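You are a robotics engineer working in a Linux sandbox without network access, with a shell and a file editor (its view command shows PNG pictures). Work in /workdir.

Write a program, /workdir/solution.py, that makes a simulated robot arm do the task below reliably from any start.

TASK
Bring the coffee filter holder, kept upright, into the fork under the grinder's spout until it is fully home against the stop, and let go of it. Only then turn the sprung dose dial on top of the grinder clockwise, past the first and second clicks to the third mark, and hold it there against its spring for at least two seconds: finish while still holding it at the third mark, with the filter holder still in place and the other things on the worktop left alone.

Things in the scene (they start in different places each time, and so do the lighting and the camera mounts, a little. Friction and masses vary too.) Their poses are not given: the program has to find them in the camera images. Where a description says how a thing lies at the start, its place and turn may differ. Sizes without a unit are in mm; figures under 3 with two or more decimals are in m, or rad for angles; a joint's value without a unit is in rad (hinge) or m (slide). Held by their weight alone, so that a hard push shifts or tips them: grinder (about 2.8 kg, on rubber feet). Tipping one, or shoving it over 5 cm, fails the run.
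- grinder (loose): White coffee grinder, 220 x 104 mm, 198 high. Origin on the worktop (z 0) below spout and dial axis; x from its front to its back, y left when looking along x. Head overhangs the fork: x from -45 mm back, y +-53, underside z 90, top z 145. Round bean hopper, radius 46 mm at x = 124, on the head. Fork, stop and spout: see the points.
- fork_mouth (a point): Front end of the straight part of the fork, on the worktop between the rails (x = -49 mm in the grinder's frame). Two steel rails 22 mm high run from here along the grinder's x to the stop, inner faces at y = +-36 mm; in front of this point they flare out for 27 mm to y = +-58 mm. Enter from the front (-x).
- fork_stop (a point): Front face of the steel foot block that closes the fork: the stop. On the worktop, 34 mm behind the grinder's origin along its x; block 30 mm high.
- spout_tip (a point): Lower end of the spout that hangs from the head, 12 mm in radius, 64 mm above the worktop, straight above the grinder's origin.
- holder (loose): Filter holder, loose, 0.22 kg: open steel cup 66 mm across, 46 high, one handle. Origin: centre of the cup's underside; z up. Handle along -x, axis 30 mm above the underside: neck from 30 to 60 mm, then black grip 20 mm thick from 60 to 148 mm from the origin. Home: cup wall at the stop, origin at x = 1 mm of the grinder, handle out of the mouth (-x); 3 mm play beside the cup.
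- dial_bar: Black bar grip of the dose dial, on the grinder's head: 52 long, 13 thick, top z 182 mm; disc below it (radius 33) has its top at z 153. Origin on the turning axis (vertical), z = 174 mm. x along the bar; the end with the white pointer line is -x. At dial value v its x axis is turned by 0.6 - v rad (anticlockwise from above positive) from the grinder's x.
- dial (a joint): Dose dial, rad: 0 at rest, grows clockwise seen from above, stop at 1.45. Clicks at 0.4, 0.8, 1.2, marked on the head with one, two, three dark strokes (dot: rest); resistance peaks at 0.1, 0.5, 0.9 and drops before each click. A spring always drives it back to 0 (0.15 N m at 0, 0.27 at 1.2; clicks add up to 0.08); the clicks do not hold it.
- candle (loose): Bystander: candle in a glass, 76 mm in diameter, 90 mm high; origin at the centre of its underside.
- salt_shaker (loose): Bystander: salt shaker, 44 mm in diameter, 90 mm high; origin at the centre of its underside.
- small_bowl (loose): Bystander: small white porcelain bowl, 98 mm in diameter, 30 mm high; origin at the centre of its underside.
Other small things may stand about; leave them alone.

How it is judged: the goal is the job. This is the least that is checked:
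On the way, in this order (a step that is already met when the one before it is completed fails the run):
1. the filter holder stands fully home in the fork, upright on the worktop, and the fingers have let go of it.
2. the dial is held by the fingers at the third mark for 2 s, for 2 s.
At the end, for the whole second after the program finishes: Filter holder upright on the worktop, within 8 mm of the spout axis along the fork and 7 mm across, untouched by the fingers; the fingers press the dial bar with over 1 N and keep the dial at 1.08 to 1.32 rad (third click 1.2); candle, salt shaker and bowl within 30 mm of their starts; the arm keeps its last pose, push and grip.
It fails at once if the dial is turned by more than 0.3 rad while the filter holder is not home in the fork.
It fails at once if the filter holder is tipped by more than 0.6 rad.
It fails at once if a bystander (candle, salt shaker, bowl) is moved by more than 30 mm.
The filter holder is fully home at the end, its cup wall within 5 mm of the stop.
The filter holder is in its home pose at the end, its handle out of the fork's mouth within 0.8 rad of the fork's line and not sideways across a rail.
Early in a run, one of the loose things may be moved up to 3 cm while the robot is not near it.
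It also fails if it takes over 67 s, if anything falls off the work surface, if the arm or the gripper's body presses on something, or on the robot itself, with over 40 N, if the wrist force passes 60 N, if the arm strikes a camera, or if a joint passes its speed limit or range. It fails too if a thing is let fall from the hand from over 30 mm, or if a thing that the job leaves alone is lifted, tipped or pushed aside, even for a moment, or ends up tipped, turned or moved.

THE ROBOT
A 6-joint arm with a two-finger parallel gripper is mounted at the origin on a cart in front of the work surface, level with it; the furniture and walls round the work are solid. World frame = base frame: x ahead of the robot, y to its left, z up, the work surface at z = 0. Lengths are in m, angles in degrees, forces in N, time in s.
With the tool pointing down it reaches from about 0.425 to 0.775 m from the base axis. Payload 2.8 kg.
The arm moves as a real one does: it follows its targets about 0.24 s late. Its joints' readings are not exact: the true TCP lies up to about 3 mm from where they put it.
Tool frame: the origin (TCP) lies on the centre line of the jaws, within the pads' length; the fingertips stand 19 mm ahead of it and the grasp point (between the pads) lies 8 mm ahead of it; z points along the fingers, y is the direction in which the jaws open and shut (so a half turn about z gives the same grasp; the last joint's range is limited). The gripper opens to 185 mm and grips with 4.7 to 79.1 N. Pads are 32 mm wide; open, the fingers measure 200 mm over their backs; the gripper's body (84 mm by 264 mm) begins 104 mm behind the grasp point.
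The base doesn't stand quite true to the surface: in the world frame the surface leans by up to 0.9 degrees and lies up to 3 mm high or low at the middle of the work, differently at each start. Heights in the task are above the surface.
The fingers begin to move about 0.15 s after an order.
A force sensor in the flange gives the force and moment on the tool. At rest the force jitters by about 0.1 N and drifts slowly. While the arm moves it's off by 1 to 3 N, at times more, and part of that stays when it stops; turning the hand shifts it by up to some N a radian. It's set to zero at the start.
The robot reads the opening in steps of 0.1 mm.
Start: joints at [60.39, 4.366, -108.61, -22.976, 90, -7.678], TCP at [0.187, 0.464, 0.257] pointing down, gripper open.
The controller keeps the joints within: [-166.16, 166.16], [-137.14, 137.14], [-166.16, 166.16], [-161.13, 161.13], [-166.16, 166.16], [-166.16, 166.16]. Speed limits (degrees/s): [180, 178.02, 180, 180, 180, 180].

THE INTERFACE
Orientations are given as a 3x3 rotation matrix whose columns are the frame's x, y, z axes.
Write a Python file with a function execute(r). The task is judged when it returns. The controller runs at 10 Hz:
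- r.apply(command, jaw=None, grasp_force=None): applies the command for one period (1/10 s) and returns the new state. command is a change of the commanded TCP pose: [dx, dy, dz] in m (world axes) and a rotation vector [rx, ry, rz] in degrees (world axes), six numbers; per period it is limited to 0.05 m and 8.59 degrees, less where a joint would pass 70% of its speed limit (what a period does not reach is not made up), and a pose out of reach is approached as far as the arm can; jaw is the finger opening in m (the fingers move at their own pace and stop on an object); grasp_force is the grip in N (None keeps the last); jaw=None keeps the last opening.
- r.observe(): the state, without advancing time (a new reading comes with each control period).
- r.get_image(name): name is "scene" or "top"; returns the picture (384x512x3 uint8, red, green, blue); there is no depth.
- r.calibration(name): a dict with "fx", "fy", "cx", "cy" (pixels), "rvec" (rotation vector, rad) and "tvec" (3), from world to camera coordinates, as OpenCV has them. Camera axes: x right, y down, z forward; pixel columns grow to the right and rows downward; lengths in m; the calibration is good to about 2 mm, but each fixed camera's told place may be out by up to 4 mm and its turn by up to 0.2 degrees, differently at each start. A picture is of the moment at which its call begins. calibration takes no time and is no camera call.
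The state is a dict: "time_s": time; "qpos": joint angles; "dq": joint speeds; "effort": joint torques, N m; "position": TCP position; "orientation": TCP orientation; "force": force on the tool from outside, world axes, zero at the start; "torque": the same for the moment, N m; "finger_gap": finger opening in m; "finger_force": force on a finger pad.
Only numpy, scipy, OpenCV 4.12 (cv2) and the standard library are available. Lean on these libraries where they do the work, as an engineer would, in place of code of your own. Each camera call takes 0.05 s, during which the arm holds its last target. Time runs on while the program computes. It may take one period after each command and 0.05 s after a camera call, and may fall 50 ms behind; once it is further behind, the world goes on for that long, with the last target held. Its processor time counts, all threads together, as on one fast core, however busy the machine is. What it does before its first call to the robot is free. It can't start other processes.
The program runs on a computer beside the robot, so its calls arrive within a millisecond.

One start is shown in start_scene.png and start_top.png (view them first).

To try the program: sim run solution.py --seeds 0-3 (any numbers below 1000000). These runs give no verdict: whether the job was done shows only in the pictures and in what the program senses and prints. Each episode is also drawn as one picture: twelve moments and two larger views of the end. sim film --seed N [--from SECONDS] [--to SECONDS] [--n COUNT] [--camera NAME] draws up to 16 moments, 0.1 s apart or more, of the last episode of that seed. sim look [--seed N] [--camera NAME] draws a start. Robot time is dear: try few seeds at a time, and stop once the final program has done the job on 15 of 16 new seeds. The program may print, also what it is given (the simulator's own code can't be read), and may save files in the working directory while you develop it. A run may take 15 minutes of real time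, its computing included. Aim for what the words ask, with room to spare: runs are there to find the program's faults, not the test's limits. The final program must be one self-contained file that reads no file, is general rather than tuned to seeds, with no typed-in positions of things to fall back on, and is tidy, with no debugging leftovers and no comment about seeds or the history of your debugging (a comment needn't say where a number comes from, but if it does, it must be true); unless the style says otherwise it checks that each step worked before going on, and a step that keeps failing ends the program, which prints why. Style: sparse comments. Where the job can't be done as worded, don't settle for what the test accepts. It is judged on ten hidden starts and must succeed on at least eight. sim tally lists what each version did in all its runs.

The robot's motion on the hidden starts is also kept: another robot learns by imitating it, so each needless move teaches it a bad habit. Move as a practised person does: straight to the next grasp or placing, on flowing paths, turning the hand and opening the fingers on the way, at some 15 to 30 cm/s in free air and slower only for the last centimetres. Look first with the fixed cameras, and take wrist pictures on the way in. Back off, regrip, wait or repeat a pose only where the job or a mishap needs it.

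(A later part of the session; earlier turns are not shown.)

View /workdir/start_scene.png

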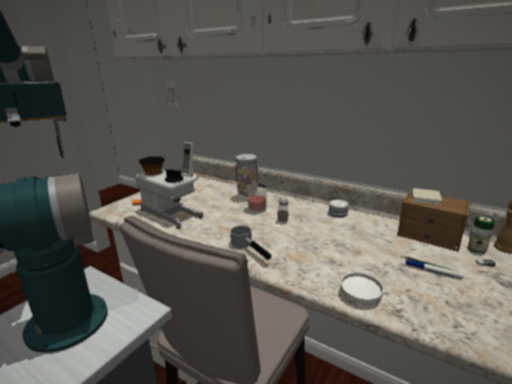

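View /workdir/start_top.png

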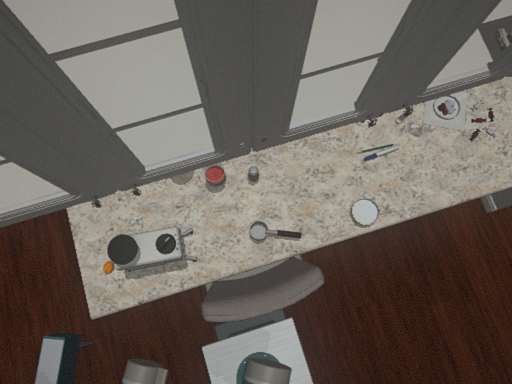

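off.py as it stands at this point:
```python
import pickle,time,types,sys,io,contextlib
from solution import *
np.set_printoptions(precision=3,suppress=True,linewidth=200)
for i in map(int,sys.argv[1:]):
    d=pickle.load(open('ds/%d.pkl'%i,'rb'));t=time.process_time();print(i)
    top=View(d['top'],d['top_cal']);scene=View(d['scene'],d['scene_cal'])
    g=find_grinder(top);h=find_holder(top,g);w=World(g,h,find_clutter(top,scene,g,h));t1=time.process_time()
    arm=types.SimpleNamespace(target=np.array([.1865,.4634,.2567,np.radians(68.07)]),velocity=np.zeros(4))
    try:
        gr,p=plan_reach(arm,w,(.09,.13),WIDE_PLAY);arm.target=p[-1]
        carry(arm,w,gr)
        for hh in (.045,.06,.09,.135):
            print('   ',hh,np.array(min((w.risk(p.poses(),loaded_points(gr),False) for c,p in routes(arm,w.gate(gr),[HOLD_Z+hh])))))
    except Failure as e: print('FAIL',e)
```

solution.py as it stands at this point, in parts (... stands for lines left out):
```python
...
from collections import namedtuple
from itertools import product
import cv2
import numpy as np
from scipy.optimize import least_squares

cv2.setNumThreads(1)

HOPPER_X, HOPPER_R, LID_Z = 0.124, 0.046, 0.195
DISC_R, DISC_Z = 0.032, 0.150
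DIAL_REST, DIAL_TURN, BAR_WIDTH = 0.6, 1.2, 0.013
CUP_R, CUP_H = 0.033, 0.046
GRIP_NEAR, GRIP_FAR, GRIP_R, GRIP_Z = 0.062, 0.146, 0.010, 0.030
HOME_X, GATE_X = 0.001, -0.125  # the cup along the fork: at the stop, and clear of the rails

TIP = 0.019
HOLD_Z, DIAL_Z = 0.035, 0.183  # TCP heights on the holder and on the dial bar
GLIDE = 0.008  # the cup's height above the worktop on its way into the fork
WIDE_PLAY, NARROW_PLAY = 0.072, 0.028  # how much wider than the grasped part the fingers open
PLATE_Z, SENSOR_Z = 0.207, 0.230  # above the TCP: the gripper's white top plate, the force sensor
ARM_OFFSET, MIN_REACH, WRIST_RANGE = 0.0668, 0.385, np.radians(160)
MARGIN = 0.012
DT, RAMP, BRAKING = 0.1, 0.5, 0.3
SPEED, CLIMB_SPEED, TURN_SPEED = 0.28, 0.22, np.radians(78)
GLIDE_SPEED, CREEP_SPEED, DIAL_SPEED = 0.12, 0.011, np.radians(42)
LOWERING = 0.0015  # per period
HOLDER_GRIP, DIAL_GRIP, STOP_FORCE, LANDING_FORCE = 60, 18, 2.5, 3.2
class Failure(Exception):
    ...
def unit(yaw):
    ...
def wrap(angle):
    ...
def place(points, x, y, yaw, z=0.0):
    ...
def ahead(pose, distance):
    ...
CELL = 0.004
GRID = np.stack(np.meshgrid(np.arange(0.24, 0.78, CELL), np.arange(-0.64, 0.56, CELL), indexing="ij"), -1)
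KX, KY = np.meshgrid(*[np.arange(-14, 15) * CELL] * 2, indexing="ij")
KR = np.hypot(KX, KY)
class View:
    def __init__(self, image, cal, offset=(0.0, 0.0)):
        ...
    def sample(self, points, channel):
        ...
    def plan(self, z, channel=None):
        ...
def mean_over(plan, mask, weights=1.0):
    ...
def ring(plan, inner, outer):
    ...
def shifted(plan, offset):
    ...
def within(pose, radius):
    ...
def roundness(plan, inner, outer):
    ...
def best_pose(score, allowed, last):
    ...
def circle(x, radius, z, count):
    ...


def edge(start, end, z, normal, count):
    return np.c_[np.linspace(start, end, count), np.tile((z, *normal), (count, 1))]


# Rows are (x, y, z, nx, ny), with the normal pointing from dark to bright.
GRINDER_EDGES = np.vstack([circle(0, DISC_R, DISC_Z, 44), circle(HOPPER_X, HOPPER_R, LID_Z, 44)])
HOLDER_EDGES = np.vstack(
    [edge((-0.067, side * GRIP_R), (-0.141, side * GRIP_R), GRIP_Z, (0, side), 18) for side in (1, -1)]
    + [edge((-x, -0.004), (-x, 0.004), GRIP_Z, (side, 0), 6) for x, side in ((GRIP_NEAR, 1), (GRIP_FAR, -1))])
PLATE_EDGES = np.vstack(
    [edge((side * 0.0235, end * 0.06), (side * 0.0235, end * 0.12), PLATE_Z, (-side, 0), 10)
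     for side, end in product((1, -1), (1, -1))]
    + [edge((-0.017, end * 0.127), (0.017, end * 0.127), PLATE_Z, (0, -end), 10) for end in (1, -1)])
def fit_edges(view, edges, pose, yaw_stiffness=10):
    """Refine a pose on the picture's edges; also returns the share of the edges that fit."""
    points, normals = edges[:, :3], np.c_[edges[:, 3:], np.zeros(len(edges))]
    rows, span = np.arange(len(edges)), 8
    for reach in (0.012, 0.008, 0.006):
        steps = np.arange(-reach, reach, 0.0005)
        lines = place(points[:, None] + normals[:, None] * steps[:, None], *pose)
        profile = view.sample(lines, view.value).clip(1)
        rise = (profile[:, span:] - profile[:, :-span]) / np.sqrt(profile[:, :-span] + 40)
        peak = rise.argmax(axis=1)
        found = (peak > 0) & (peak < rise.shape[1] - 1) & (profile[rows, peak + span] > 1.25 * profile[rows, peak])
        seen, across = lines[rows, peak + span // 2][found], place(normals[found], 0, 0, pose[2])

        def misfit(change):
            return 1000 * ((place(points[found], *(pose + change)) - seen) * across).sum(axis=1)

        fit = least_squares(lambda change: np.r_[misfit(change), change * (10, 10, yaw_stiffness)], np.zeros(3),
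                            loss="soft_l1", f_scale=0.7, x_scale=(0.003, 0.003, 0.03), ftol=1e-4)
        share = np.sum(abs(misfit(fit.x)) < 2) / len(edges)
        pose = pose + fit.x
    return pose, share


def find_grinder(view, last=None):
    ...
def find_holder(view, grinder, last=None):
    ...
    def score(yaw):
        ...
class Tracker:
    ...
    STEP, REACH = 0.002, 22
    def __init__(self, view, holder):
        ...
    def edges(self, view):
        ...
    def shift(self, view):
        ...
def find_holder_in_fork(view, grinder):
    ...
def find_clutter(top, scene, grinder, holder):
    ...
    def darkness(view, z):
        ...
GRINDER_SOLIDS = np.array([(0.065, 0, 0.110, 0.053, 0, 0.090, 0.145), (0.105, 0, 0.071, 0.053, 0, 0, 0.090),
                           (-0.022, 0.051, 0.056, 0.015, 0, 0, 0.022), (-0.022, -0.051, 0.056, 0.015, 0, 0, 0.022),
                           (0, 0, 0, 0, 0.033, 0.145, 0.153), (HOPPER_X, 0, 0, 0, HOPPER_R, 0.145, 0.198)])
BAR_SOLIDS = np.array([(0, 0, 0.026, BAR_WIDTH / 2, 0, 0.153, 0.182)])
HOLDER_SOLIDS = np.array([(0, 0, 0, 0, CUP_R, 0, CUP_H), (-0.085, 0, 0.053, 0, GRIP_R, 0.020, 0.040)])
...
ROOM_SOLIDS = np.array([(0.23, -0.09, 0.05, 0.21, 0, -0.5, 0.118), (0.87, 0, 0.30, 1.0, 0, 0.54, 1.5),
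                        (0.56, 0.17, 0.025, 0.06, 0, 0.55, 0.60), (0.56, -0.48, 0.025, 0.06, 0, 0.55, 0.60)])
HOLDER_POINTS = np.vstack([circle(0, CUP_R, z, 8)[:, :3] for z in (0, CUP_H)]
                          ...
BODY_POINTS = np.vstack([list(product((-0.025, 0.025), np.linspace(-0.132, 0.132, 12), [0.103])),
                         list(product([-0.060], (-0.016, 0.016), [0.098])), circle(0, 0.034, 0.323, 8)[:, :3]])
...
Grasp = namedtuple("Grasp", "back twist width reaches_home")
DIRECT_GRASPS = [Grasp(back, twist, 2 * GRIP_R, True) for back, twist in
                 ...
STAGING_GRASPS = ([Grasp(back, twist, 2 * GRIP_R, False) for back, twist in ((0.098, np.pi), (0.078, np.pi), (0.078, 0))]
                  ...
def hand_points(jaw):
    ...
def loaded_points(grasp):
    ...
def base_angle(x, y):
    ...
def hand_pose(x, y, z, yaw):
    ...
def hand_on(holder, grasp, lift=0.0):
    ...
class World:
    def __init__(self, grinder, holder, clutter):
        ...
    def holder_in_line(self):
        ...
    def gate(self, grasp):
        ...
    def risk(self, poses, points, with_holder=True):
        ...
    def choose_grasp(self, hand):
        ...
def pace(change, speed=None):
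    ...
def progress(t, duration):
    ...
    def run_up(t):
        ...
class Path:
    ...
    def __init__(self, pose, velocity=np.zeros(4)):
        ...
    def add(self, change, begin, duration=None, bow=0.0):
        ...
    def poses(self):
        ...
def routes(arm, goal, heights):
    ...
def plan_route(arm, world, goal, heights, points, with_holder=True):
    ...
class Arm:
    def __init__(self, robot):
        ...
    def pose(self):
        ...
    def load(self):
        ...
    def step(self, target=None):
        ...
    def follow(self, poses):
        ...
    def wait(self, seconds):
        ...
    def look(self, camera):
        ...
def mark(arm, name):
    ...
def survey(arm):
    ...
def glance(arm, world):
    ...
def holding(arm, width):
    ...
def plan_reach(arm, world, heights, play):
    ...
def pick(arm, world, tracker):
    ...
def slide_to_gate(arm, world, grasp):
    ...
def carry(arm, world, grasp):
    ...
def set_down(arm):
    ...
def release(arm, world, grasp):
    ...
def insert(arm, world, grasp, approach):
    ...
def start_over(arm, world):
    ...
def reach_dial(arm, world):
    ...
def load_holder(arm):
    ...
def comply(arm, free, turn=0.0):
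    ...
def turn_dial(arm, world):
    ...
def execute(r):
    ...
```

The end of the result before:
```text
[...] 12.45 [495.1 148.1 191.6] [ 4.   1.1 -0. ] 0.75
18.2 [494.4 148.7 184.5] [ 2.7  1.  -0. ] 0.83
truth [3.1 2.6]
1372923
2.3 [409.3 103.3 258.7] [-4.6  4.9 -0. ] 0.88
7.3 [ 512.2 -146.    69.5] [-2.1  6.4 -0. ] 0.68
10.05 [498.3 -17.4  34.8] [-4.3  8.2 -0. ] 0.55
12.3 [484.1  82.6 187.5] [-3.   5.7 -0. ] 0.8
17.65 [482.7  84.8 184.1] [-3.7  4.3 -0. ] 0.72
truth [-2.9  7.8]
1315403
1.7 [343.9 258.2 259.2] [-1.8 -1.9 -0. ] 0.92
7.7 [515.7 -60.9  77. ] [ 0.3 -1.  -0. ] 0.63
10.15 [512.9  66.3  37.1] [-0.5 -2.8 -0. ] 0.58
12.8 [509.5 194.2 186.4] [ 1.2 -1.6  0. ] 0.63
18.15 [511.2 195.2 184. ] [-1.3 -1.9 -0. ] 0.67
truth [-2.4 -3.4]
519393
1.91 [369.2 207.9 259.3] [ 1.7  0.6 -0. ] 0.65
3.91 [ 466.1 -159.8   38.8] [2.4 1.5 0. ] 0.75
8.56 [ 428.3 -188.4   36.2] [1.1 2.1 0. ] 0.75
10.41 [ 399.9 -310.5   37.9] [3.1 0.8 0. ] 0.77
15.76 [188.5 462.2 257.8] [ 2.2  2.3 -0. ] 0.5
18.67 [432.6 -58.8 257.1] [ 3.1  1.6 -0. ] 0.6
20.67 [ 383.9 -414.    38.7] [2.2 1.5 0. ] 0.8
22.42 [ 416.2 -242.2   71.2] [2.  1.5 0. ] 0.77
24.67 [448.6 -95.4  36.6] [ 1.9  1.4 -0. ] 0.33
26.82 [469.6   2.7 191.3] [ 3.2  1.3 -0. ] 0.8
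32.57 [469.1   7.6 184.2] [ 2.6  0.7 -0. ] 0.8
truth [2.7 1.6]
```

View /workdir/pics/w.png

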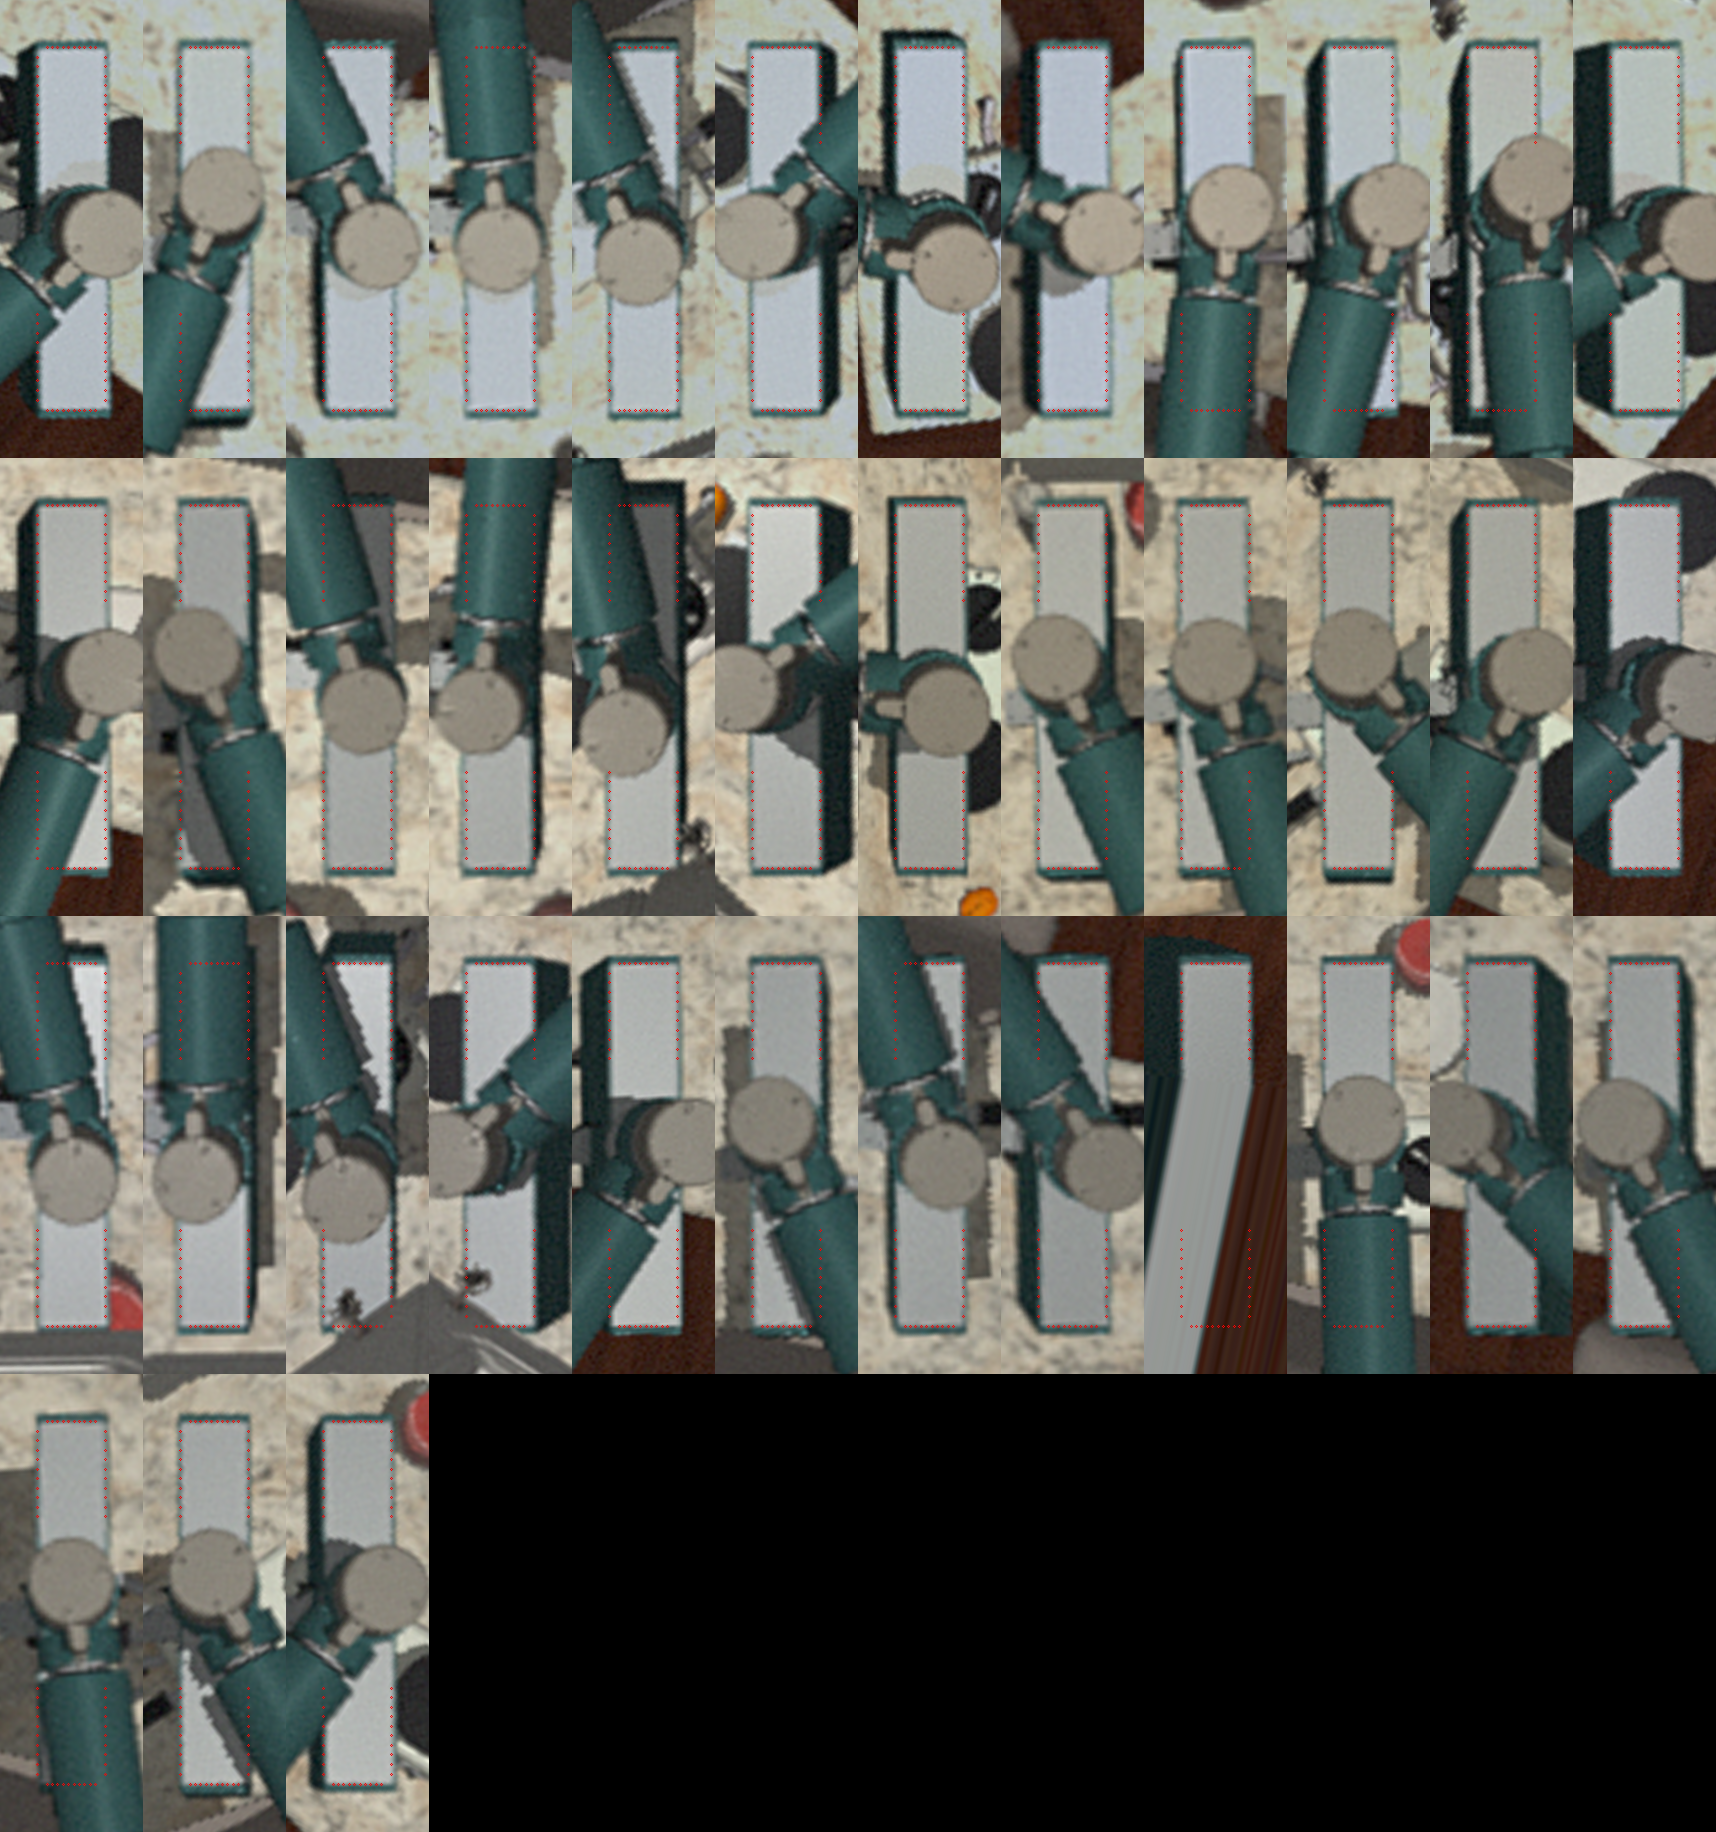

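```bash
cd /workdir; cat > endv.py <<'E'
import pickle,numpy as np,sys,io,contextlib
from solution import *
np.set_printoptions(precision=1,suppress=True,linewidth=200)
A=[]
for name in sys.argv[1:]:
  d=pickle.load(open('logs/%s.pkl'%name,'rb'));g=None
  tops=[x for x in d['ims'] if x[0]=='top']
  for n,s0,s,im in tops[:-2]:
    with contextlib.redirect_stdout(io.StringIO()): g2=find_grinder(View(im,d['top']),g)
    if g2 is not None:g=g2
  row=[]
  for n,s0,s,im in tops[-2:]:
    v=View(im,d['top'])
    X,Y=np.meshgrid(np.arange(-.18,.04,.0005),np.arange(.07,-.07,-.0005))
    a=v.sample(place(np.dstack([X,Y,X*0+.03]),*g),im.astype(np.float32))
    for e in HOLDER_EDGES: cv2.circle(a,(int((e[0]+.181)/.0005),int((.07-e[1])/.0005)),1,(255,0,0))
    p,sh=fit_edges(v,HOLDER_EDGES,ahead(g,.001));print(name,place(np.r_[p[:2]-g[:2],0],0,0,-g[2])[:2]*1e3,round(sh,2),end=' ')
    row.append(a)
  print();A.append(np.hstack(row))
if len(A)%2:A.append(A[0]*0)
cv2.imwrite('pics/w.png',np.vstack([np.hstack(A[j:j+2]) for j in range(0,len(A),2)])[...,::-1].clip(0,255).astype(np.uint8))
E
python3 endv.py 519393 681878 462391 522779 1372923 1315403
```

View /workdir/pics/w.png

```text
519393 [-2.2 -2.8] 0.81 519393 [-3.4 -3.1] 0.9 
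681878 [ 0.1 -0.5] 0.98 681878 [ 0.2 -1.2] 1.0 
462391 [ 2.7 -2.2] 0.98 462391 [ 2.7 -2.3] 1.0 
522779 [1.2 0.5] 0.98 522779 [ 1.1 -0.4] 1.0 
1372923 [ 0.4 -0.1] 0.94 1372923 [ 0.4 -0.1] 1.0 
1315403 [1.  1.4] 0.96 1315403 [1.  1.3] 0.98
```

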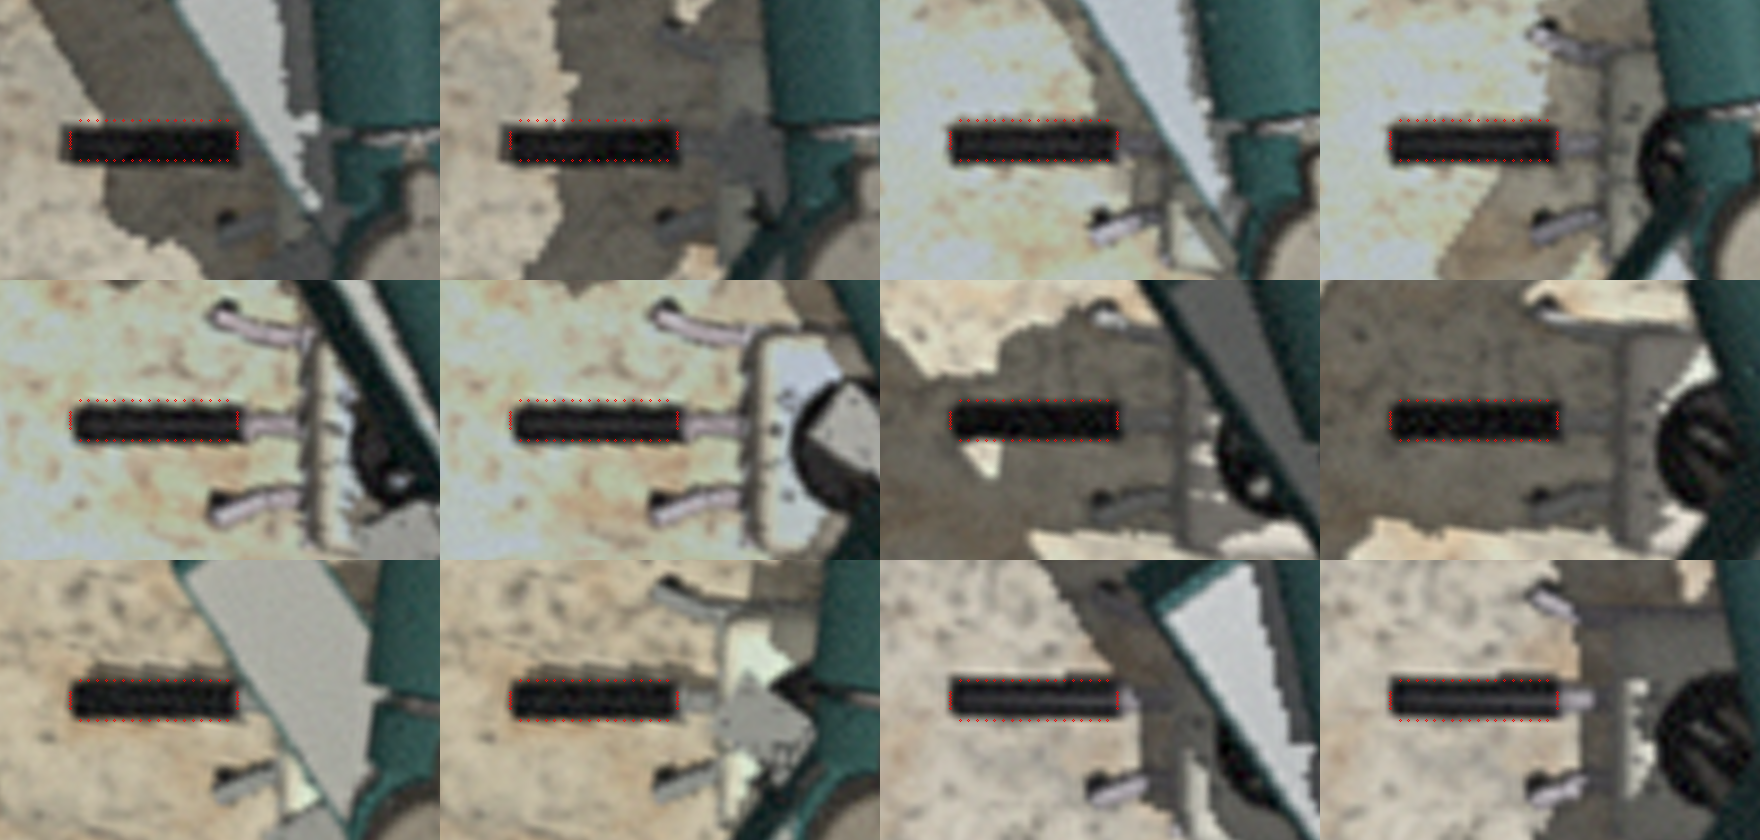

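```bash
cd /workdir; python3 - <<'E'
s=open('solution.py').read()
a='''        rise = (profile[:, span:] - profile[:, :-span]) / np.sqrt(profile[:, :-span] + 40)
'''
assert a in s
s=s.replace(a,'''        rise = np.log((profile[:, span:] + 10) / (profile[:, :-span] + 10))
''').replace("(profile[rows, peak + span] > 1.25 * profile[rows, peak])","(rise[rows, peak] > 0.15)")
open('solution.py','w').write(s)
E
cat > a7.py <<'E'
import pickle,numpy as np,sys,io,contextlib,glob
from solution import *
np.set_printoptions(precision=1,suppress=True,linewidth=220)
def resid(v,E,pose):
    P=E[:,:3];N=np.c_[E[:,3:],np.zeros(len(E))];st=np.arange(-.006,.006,.0005)
    pr=v.sample(place(P[:,None]+N[:,None]*st[:,None],*pose),v.value).clip(1)
    r=np.log((pr[:,8:]+10)/(pr[:,:-8]+10));return np.where(r.max(1)>.15,st[r.argmax(1)+4]*1e3,np.nan)
G=[];H=[];Pl=[]
for i in range(28):
    d=pickle.load(open('ds/%d.pkl'%i,'rb'));v=View(d['top'],d['top_cal'])
    with contextlib.redirect_stdout(io.StringIO()) as o: g=find_grinder(v);h=find_holder(v,g)
    print(o.getvalue().split(']')[1][:11],o.getvalue().split(']')[2][:11],end='|')
    G.append(resid(v,GRINDER_EDGES,g));H.append(resid(v,HOLDER_EDGES,h))
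G=np.nanmedian(G,0);H=np.nanmedian(H,0);print('\n',G[:44].mean(),G[44:].mean(),H[:36].mean(),H[36:42].mean(),H[42:].mean())
for name in sys.argv[1:]:
  d=pickle.load(open('logs/%s.pkl'%name,'rb'));g=None;print(name,end=' ')
  for n,s0,s,im in d['ims']:
    if n!='top': continue
    v=View(im,d['top'])
    with contextlib.redirect_stdout(io.StringIO()): g2=find_grinder(v,g)
    if g2 is not None:g=g2
    if s['time_s']<1.5: continue
    c=s['position']-PLATE_Z*s['orientation'][:,2]
    p=np.r_[c[:2],np.radians(s['qpos'][0]-s['qpos'][5])]
    E=PLATE_EDGES+(0,0,s['position'][2],0,0)
    q,sh=fit_edges(v,E,p,3000);Pl.append(resid(v,E,q))
    print((q-p)[:2]*1e3,round(sh,2),end=' ')
  print('truth',(g[:2]-d['log'][-1][3]['position'][:2])*1e3)
Pl=np.nanmedian(Pl,0);print(Pl.reshape(6,10).mean(1))
E
python3 a7.py 681878 462391 522779 1372923 1315403 519393;python3 endv.py 519393 681878 462391 522779 1372923 1315403
```

```text
 2.78 0.92
  0.82 0.92
| 2.41 0.95
  0.91 0.9
| 3.32 0.8
   0.97 0.6
| 2.43 0.95
  0.81 0.67
| 2.57 0.93
  0.97 0.73
| 2.89 0.99
  0.86 0.85
| 1.96 0.99
  0.77 1.0
| 2.58 0.86
  1.06 0.9
| 2.44 0.98
  0.73 0.88
| 2.61 0.92
  0.92 0.65
| 2.19 1.0
   0.86 0.65
|519393 [ 0.1 -1.7] 0.75 519393 [ 1.2 -1.5] 0.75 
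681878 [ 0.3 -0.6] 0.75 681878 [ 0.4 -2.7] 0.9 
462391 [ 3.  -3.6] 0.69 462391 [ 3.1 -2.5] 0.79 
522779 [1.  0.9] 0.69 522779 [ 1.6 -0.5] 0.75 
1372923 [ 0.6 -0.9] 0.71 1372923 [0.8 0.1] 0.73 
1315403 [1.5 2.1] 0.98 1315403 [1.4 1.5] 0.88 
Traceback (most recent call last):
  File "/workdir/a7.py", line 11, in <module>
    with contextlib.redirect_stdout(io.StringIO()) as o: g=find_grinder(v);h=find_holder(v,g)
                                                                             ~~~~~~~~~~~^^^^^
  File "/workdir/solution.py", line 188, in find_holder
    pose, match = best_pose(score, ~within(grinder, 0.06), last)
                                    ~~~~~~^^^^^^^^^^^^^^^
  File "/workdir/solution.py", line 103, in within
    return np.linalg.norm(GRID - pose[:2], axis=2) < radius
                                 ~~~~^^^^
TypeError: 'NoneType' object is not subscriptable
```

```bash
cd /workdir; cat > a8.py <<'E'
import pickle,numpy as np,sys,io,contextlib,glob
np.set_printoptions(precision=1,suppress=True,linewidth=220)
src=open('solution.py').read()
a="        rise = np.log((profile[:, span:] + 10) / (profile[:, :-span] + 10))\n"
for name,new in [('sqrt',"        rise = (profile[:, span:] - profile[:, :-span]) / np.sqrt(profile[:, :-span] + 40)/10\n"),
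 ('floorlog',"        profile=np.maximum(profile,np.median(profile[:,:4])+5)\n"+a),
 ('clip',"        dark=np.median(profile[:,:4]);profile=profile.clip(dark+5,dark+75)\n        rise=(profile[:, span:] - profile[:, :-span])/100\n"),
 ('tanh',"        dark=np.median(profile[:,:4]);profile=np.tanh((profile-dark).clip(0)/70)\n        rise=(profile[:, span:] - profile[:, :-span])\n")]:
    ns={};exec(src.replace(a,new).replace('print(','(lambda *a:0)('),ns);globals().update(ns)
    R=[];S=[];HH=[];GG=[]
    for i in range(28):
        d=pickle.load(open('ds/%d.pkl'%i,'rb'));o=[]
        for k in('top','top2'):
            v=View(d[k],d['top_cal']);g=find_grinder(v);h=find_holder(v,g)
            if h is None: print('miss',i);h=np.zeros(3)*np.nan;o.append(np.r_[g,h]);continue
            o.append(np.r_[g,h]);S.append((fit_edges(v,GRINDER_EDGES,g)[1],fit_edges(v,HOLDER_EDGES,h)[1]))
        R.append((o[0]-o[1])*[1e3,1e3,573,1e3,1e3,573])
    print(name,np.nanstd(R,0).round(2),np.nanmax(np.abs(R),0),np.mean(S,0)*100,np.min(S,0)*100)
    for nm in sys.argv[1:]:
      d=pickle.load(open('logs/%s.pkl'%nm,'rb'));g=None
      tops=[x for x in d['ims'] if x[0]=='top']
      for n,s0,s,im in tops[:-2]:
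        g2=find_grinder(View(im,d['top']),g)
        if g2 is not None:g=g2
      for n,s0,s,im in tops[-2:]:
        p=find_holder_in_fork(View(im,d['top']),g)
        print(None if p is None else place(np.r_[p[:2]-g[:2],0],0,0,-g[2])[:2]*1e3,end=' ')
    print()
E
python3 a8.py 519393 681878 462391 522779 1372923 1315403
```

```text
sqrt [0.1 0.1 0.6 0.4 0.3 2.3] [0.2 0.2 1.1 0.8 0.6 4.4] [97.9 93.5] [87.5 62.5]
[-4.4 -3.3] [-3.4 -3.1] [ 0.1 -0.5] [ 0.2 -1.2] [ 2.7 -2.2] [ 2.7 -2.3] [1.2 0.5] [ 1.1 -0.4] [ 0.4 -0.1] [ 0.4 -0.1] [1.  1.4] [1.  1.3] 
floorlog [0.1 0.1 0.5 0.4 0.2 2.1] [0.2 0.1 1.2 0.9 0.7 4.8] [96.3 90. ] [84.1 64.6]
[ 1.1 -2.4] [ 0.9 -0.9] [ 0.6 -0.2] [ 0.5 -2.3] [ 2.8 -2.6] [ 2.8 -2.5] [2.  0.5] [ 1.9 -0.1] [ 0.4 -0.6] [0.8 0.2] [1.2 1.7] [1.3 2.1] 
Traceback (most recent call last):
  File "/workdir/a8.py", line 14, in <module>
    v=View(d[k],d['top_cal']);g=find_grinder(v);h=find_holder(v,g)
                                                  ~~~~~~~~~~~^^^^^
  File "<string>", line 189, in find_holder
  File "<string>", line 103, in within
TypeError: 'NoneType' object is not subscriptable
```

```bash
cd /workdir; python3 - <<'E'
s=open('solution.py').read()
a='''        profile = view.sample(lines, view.value).clip(1)
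'''
assert a in s
s=s.replace(a,'''        profile = view.sample(lines, view.value)
        profile = profile.clip(np.median(profile[:, :4]) + 5)
''')
open('solution.py','w').write(s)
s=open('a7.py').read()
s=s.replace(".clip(1)\n",";pr=pr.clip(np.median(pr[:,:4])+5)\n").replace("    print(o.getv","    #")
open('a7.py','w').write(s)
E
python3 a7.py 681878 462391 522779 1372923 1315403 519393
```

```text

 -0.46022727272726804 -0.8181818181818133 -1.0138888888888842 -0.9166666666666622 -0.9999999999999959
681878 [-3.6  1.5] 0.95 [-2.  1.] 0.33 [-4.6  2.9] 0.83 [-5.8  1.5] 0.48 [-3.6  2.7] 0.48 [-4.1  1.7] 0.73 truth [-2.6  4.1]
462391 [-0.8  1. ] 0.97 [-3.5  1. ] 0.88 [-1.7  0.8] 0.5 [-1.9  0.5] 0.63 [-1.1  0.2] 0.6 [-0.5  0.8] 0.8 truth [-2.4  0. ]
522779 [2.4 2.6] 0.77 [3.7 1. ] 0.43 [1.8 2.2] 0.38 [3.1 2.2] 0.37 [4.6 2.3] 0.65 [-3.3 11.2] 0.08 truth [3. 2.]
1372923 [-2.6  4.8] 0.87 [-1.1  7.1] 0.48 [ 0.8 -5.4] 0.0 [0.1 4.8] 0.0 [-2.7  5.1] 0.82 truth [-3.1  7.6]
1315403 [-0.6 -1.1] 0.95 [-0.3 -1.2] 0.7 [-0.4 -2.5] 0.45 [ 0.3 -0.9] 0.62 [-0.1 -0.9] 0.8 truth [-2.3 -3.8]
519393 [3.  1.6] 0.85 [2.7 0.7] 0.77 [2.7 0.7] 0.75 [2.6 1. ] 0.87 [2.3 2.4] 0.5 [2.4 1.2] 0.45 [2.6 0.7] 0.83 [2.7 0.5] 0.78 [2.2 0.3] 0.45 [2.9 1.8] 0.7 [3.1 1.5] 0.9 truth [3.  1.3]
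[0.1 1.1 1.1 0.1 0.5 0.4]
```

```bash
cd /workdir; python3 - <<'E'
s=open('solution.py').read()
def rep(a,b):
    global s
    assert s.count(a)==1,a
    s=s.replace(a,b)
rep("np.median(profile[:, :4]) + 5","np.percentile(profile, 15) + 6")
rep("circle(HOPPER_X, HOPPER_R, LID_Z, 44)","circle(HOPPER_X, HOPPER_R - 0.001, LID_Z, 44)")
rep("DISC_R, DISC_Z = 0.032, 0.150","DISC_R, DISC_Z = 0.0315, 0.150")
rep("0.062, 0.146, 0.010","0.063, 0.145, 0.010")
rep("edge((-0.067, side * GRIP_R), (-0.141, side * GRIP_R)","edge((-0.067, side * 0.009), (-0.141, side * 0.009)")
open('solution.py','w').write(s)
s=open('a7.py').read()
s=s.replace("np.median(pr[:,:4])+5","np.percentile(pr,15)+6")
open('a7.py','w').write(s)
E
python3 a7.py 681878 462391 522779 1372923 1315403 519393;python3 endv.py 519393 681878 462391 522779 1372923 1315403; python3 off.py $(seq 0 27) | grep -E "grinder|holder" | awk '{printf "%s %s | ", $(NF-1), $NF}'
```

```text

 0.039772727272732504 0.1704545454545508 0.013888888888894104 0.08333333333333863 5.204170427930421e-15
681878 [-3.6  1.5] 0.95 [-5.2  1.8] 0.82 [-4.8  2.6] 0.82 [-5.1  1.2] 0.45 [-3.8  1.5] 0.8 [-4.2  1.5] 0.95 truth [-2.7  4.1]
462391 [-1.1  0.9] 0.93 [-3.3  1. ] 0.88 [-1.8  0.2] 0.5 [-1.4  0. ] 0.67 [-0.5 -0.6] 0.65 [-0.9  0.3] 0.98 truth [-2.5  0.2]
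522779 [2.5 2.4] 0.78 [4.4 1.6] 0.62 [3.9 2.2] 0.38 [3.1 1. ] 0.4 [4.2 1.8] 0.73 [3.  2.6] 0.97 truth [2.9 2. ]
1372923 [-2.9  4.8] 1.0 [-2.5  6.1] 0.8 [-3.  7.] 0.63 [-2.9  5.2] 0.85 [-2.7  5.1] 0.82 truth [-2.9  7.6]
1315403 [-0.6 -1.1] 0.95 [ 0.2 -1.2] 0.73 [-0.3 -3. ] 0.45 [ 0.5 -1.3] 0.62 [-0.3 -1.2] 0.8 truth [-2.3 -3.6]
519393 [3.  1.5] 0.85 [2.8 0.7] 0.75 [2.7 0.6] 0.75 [2.5 1. ] 0.87 [2.3 2.5] 0.5 [3.2 1.2] 0.47 [2.5 0.7] 0.83 [2.7 0.6] 0.8 [2.7 0. ] 0.45 [3.3 1.2] 0.83 [3.1 1.3] 0.88 truth [3.1 1.3]
[-0.1  0.9  0.9  0.   0.1  0.1]
519393 [ 1.5 -2.7] 0.96 519393 [ 1.1 -1.6] 1.0 
681878 [ 0.5 -0. ] 0.98 681878 [ 0.6 -2. ] 1.0 
462391 [ 2.5 -2.8] 1.0 462391 [ 2.6 -2.4] 1.0 
522779 [ 2.  -0.5] 1.0 522779 [ 1.7 -0.5] 0.98 
1372923 [ 0.6 -0.5] 1.0 1372923 [0.7 0.2] 1.0 
1315403 [1.  0.7] 1.0 1315403 [1.2 0.8] 0.96 
2.77 1.0 | 0.82 1.0 | 2.41 0.94 | 0.91 1.0 | 3.31 1.0 | 0.97 0.98 | 2.42 0.99 | 0.81 0.67 | 2.57 1.0 | 0.97 1.0 | 2.89 1.0 | 0.86 1.0 | 1.95 1.0 | 0.77 1.0 | 2.57 0.88 | 1.06 1.0 | 2.44 1.0 | 0.73 0.94 | 2.6 1.0 | 0.92 0.96 | 2.18 1.0 | 0.86 1.0 | 3.23 1.0 | 0.69 1.0 | 2.97 1.0 | 0.85 1.0 | 2.09 0.94 | 0.7 1.0 | 2.96 1.0 | 0.81 1.0 | 1.69 0.99 | 0.78 1.0 | 2.78 1.0 | 0.86 0.98 | 1.9 1.0 | 0.74 0.98 | 2.8 1.0 | 0.91 1.0 | 1.7 0.85 | 0.9 0.85 | 2.4 0.98 | 0.87 1.0 | 1.67 0.98 | 0.81 0.98 | 2.58 1.0 | 0.9 1.0 | 1.93 0.98 | 0.96 1.0 | 3.05 0.99 | 0.85 0.98 | 2.71 1.0 | 0.62 1.0 | 1.79 1.0 | 0.69 1.0 | 2.81 1.0 | 0.8 1.0 |
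```

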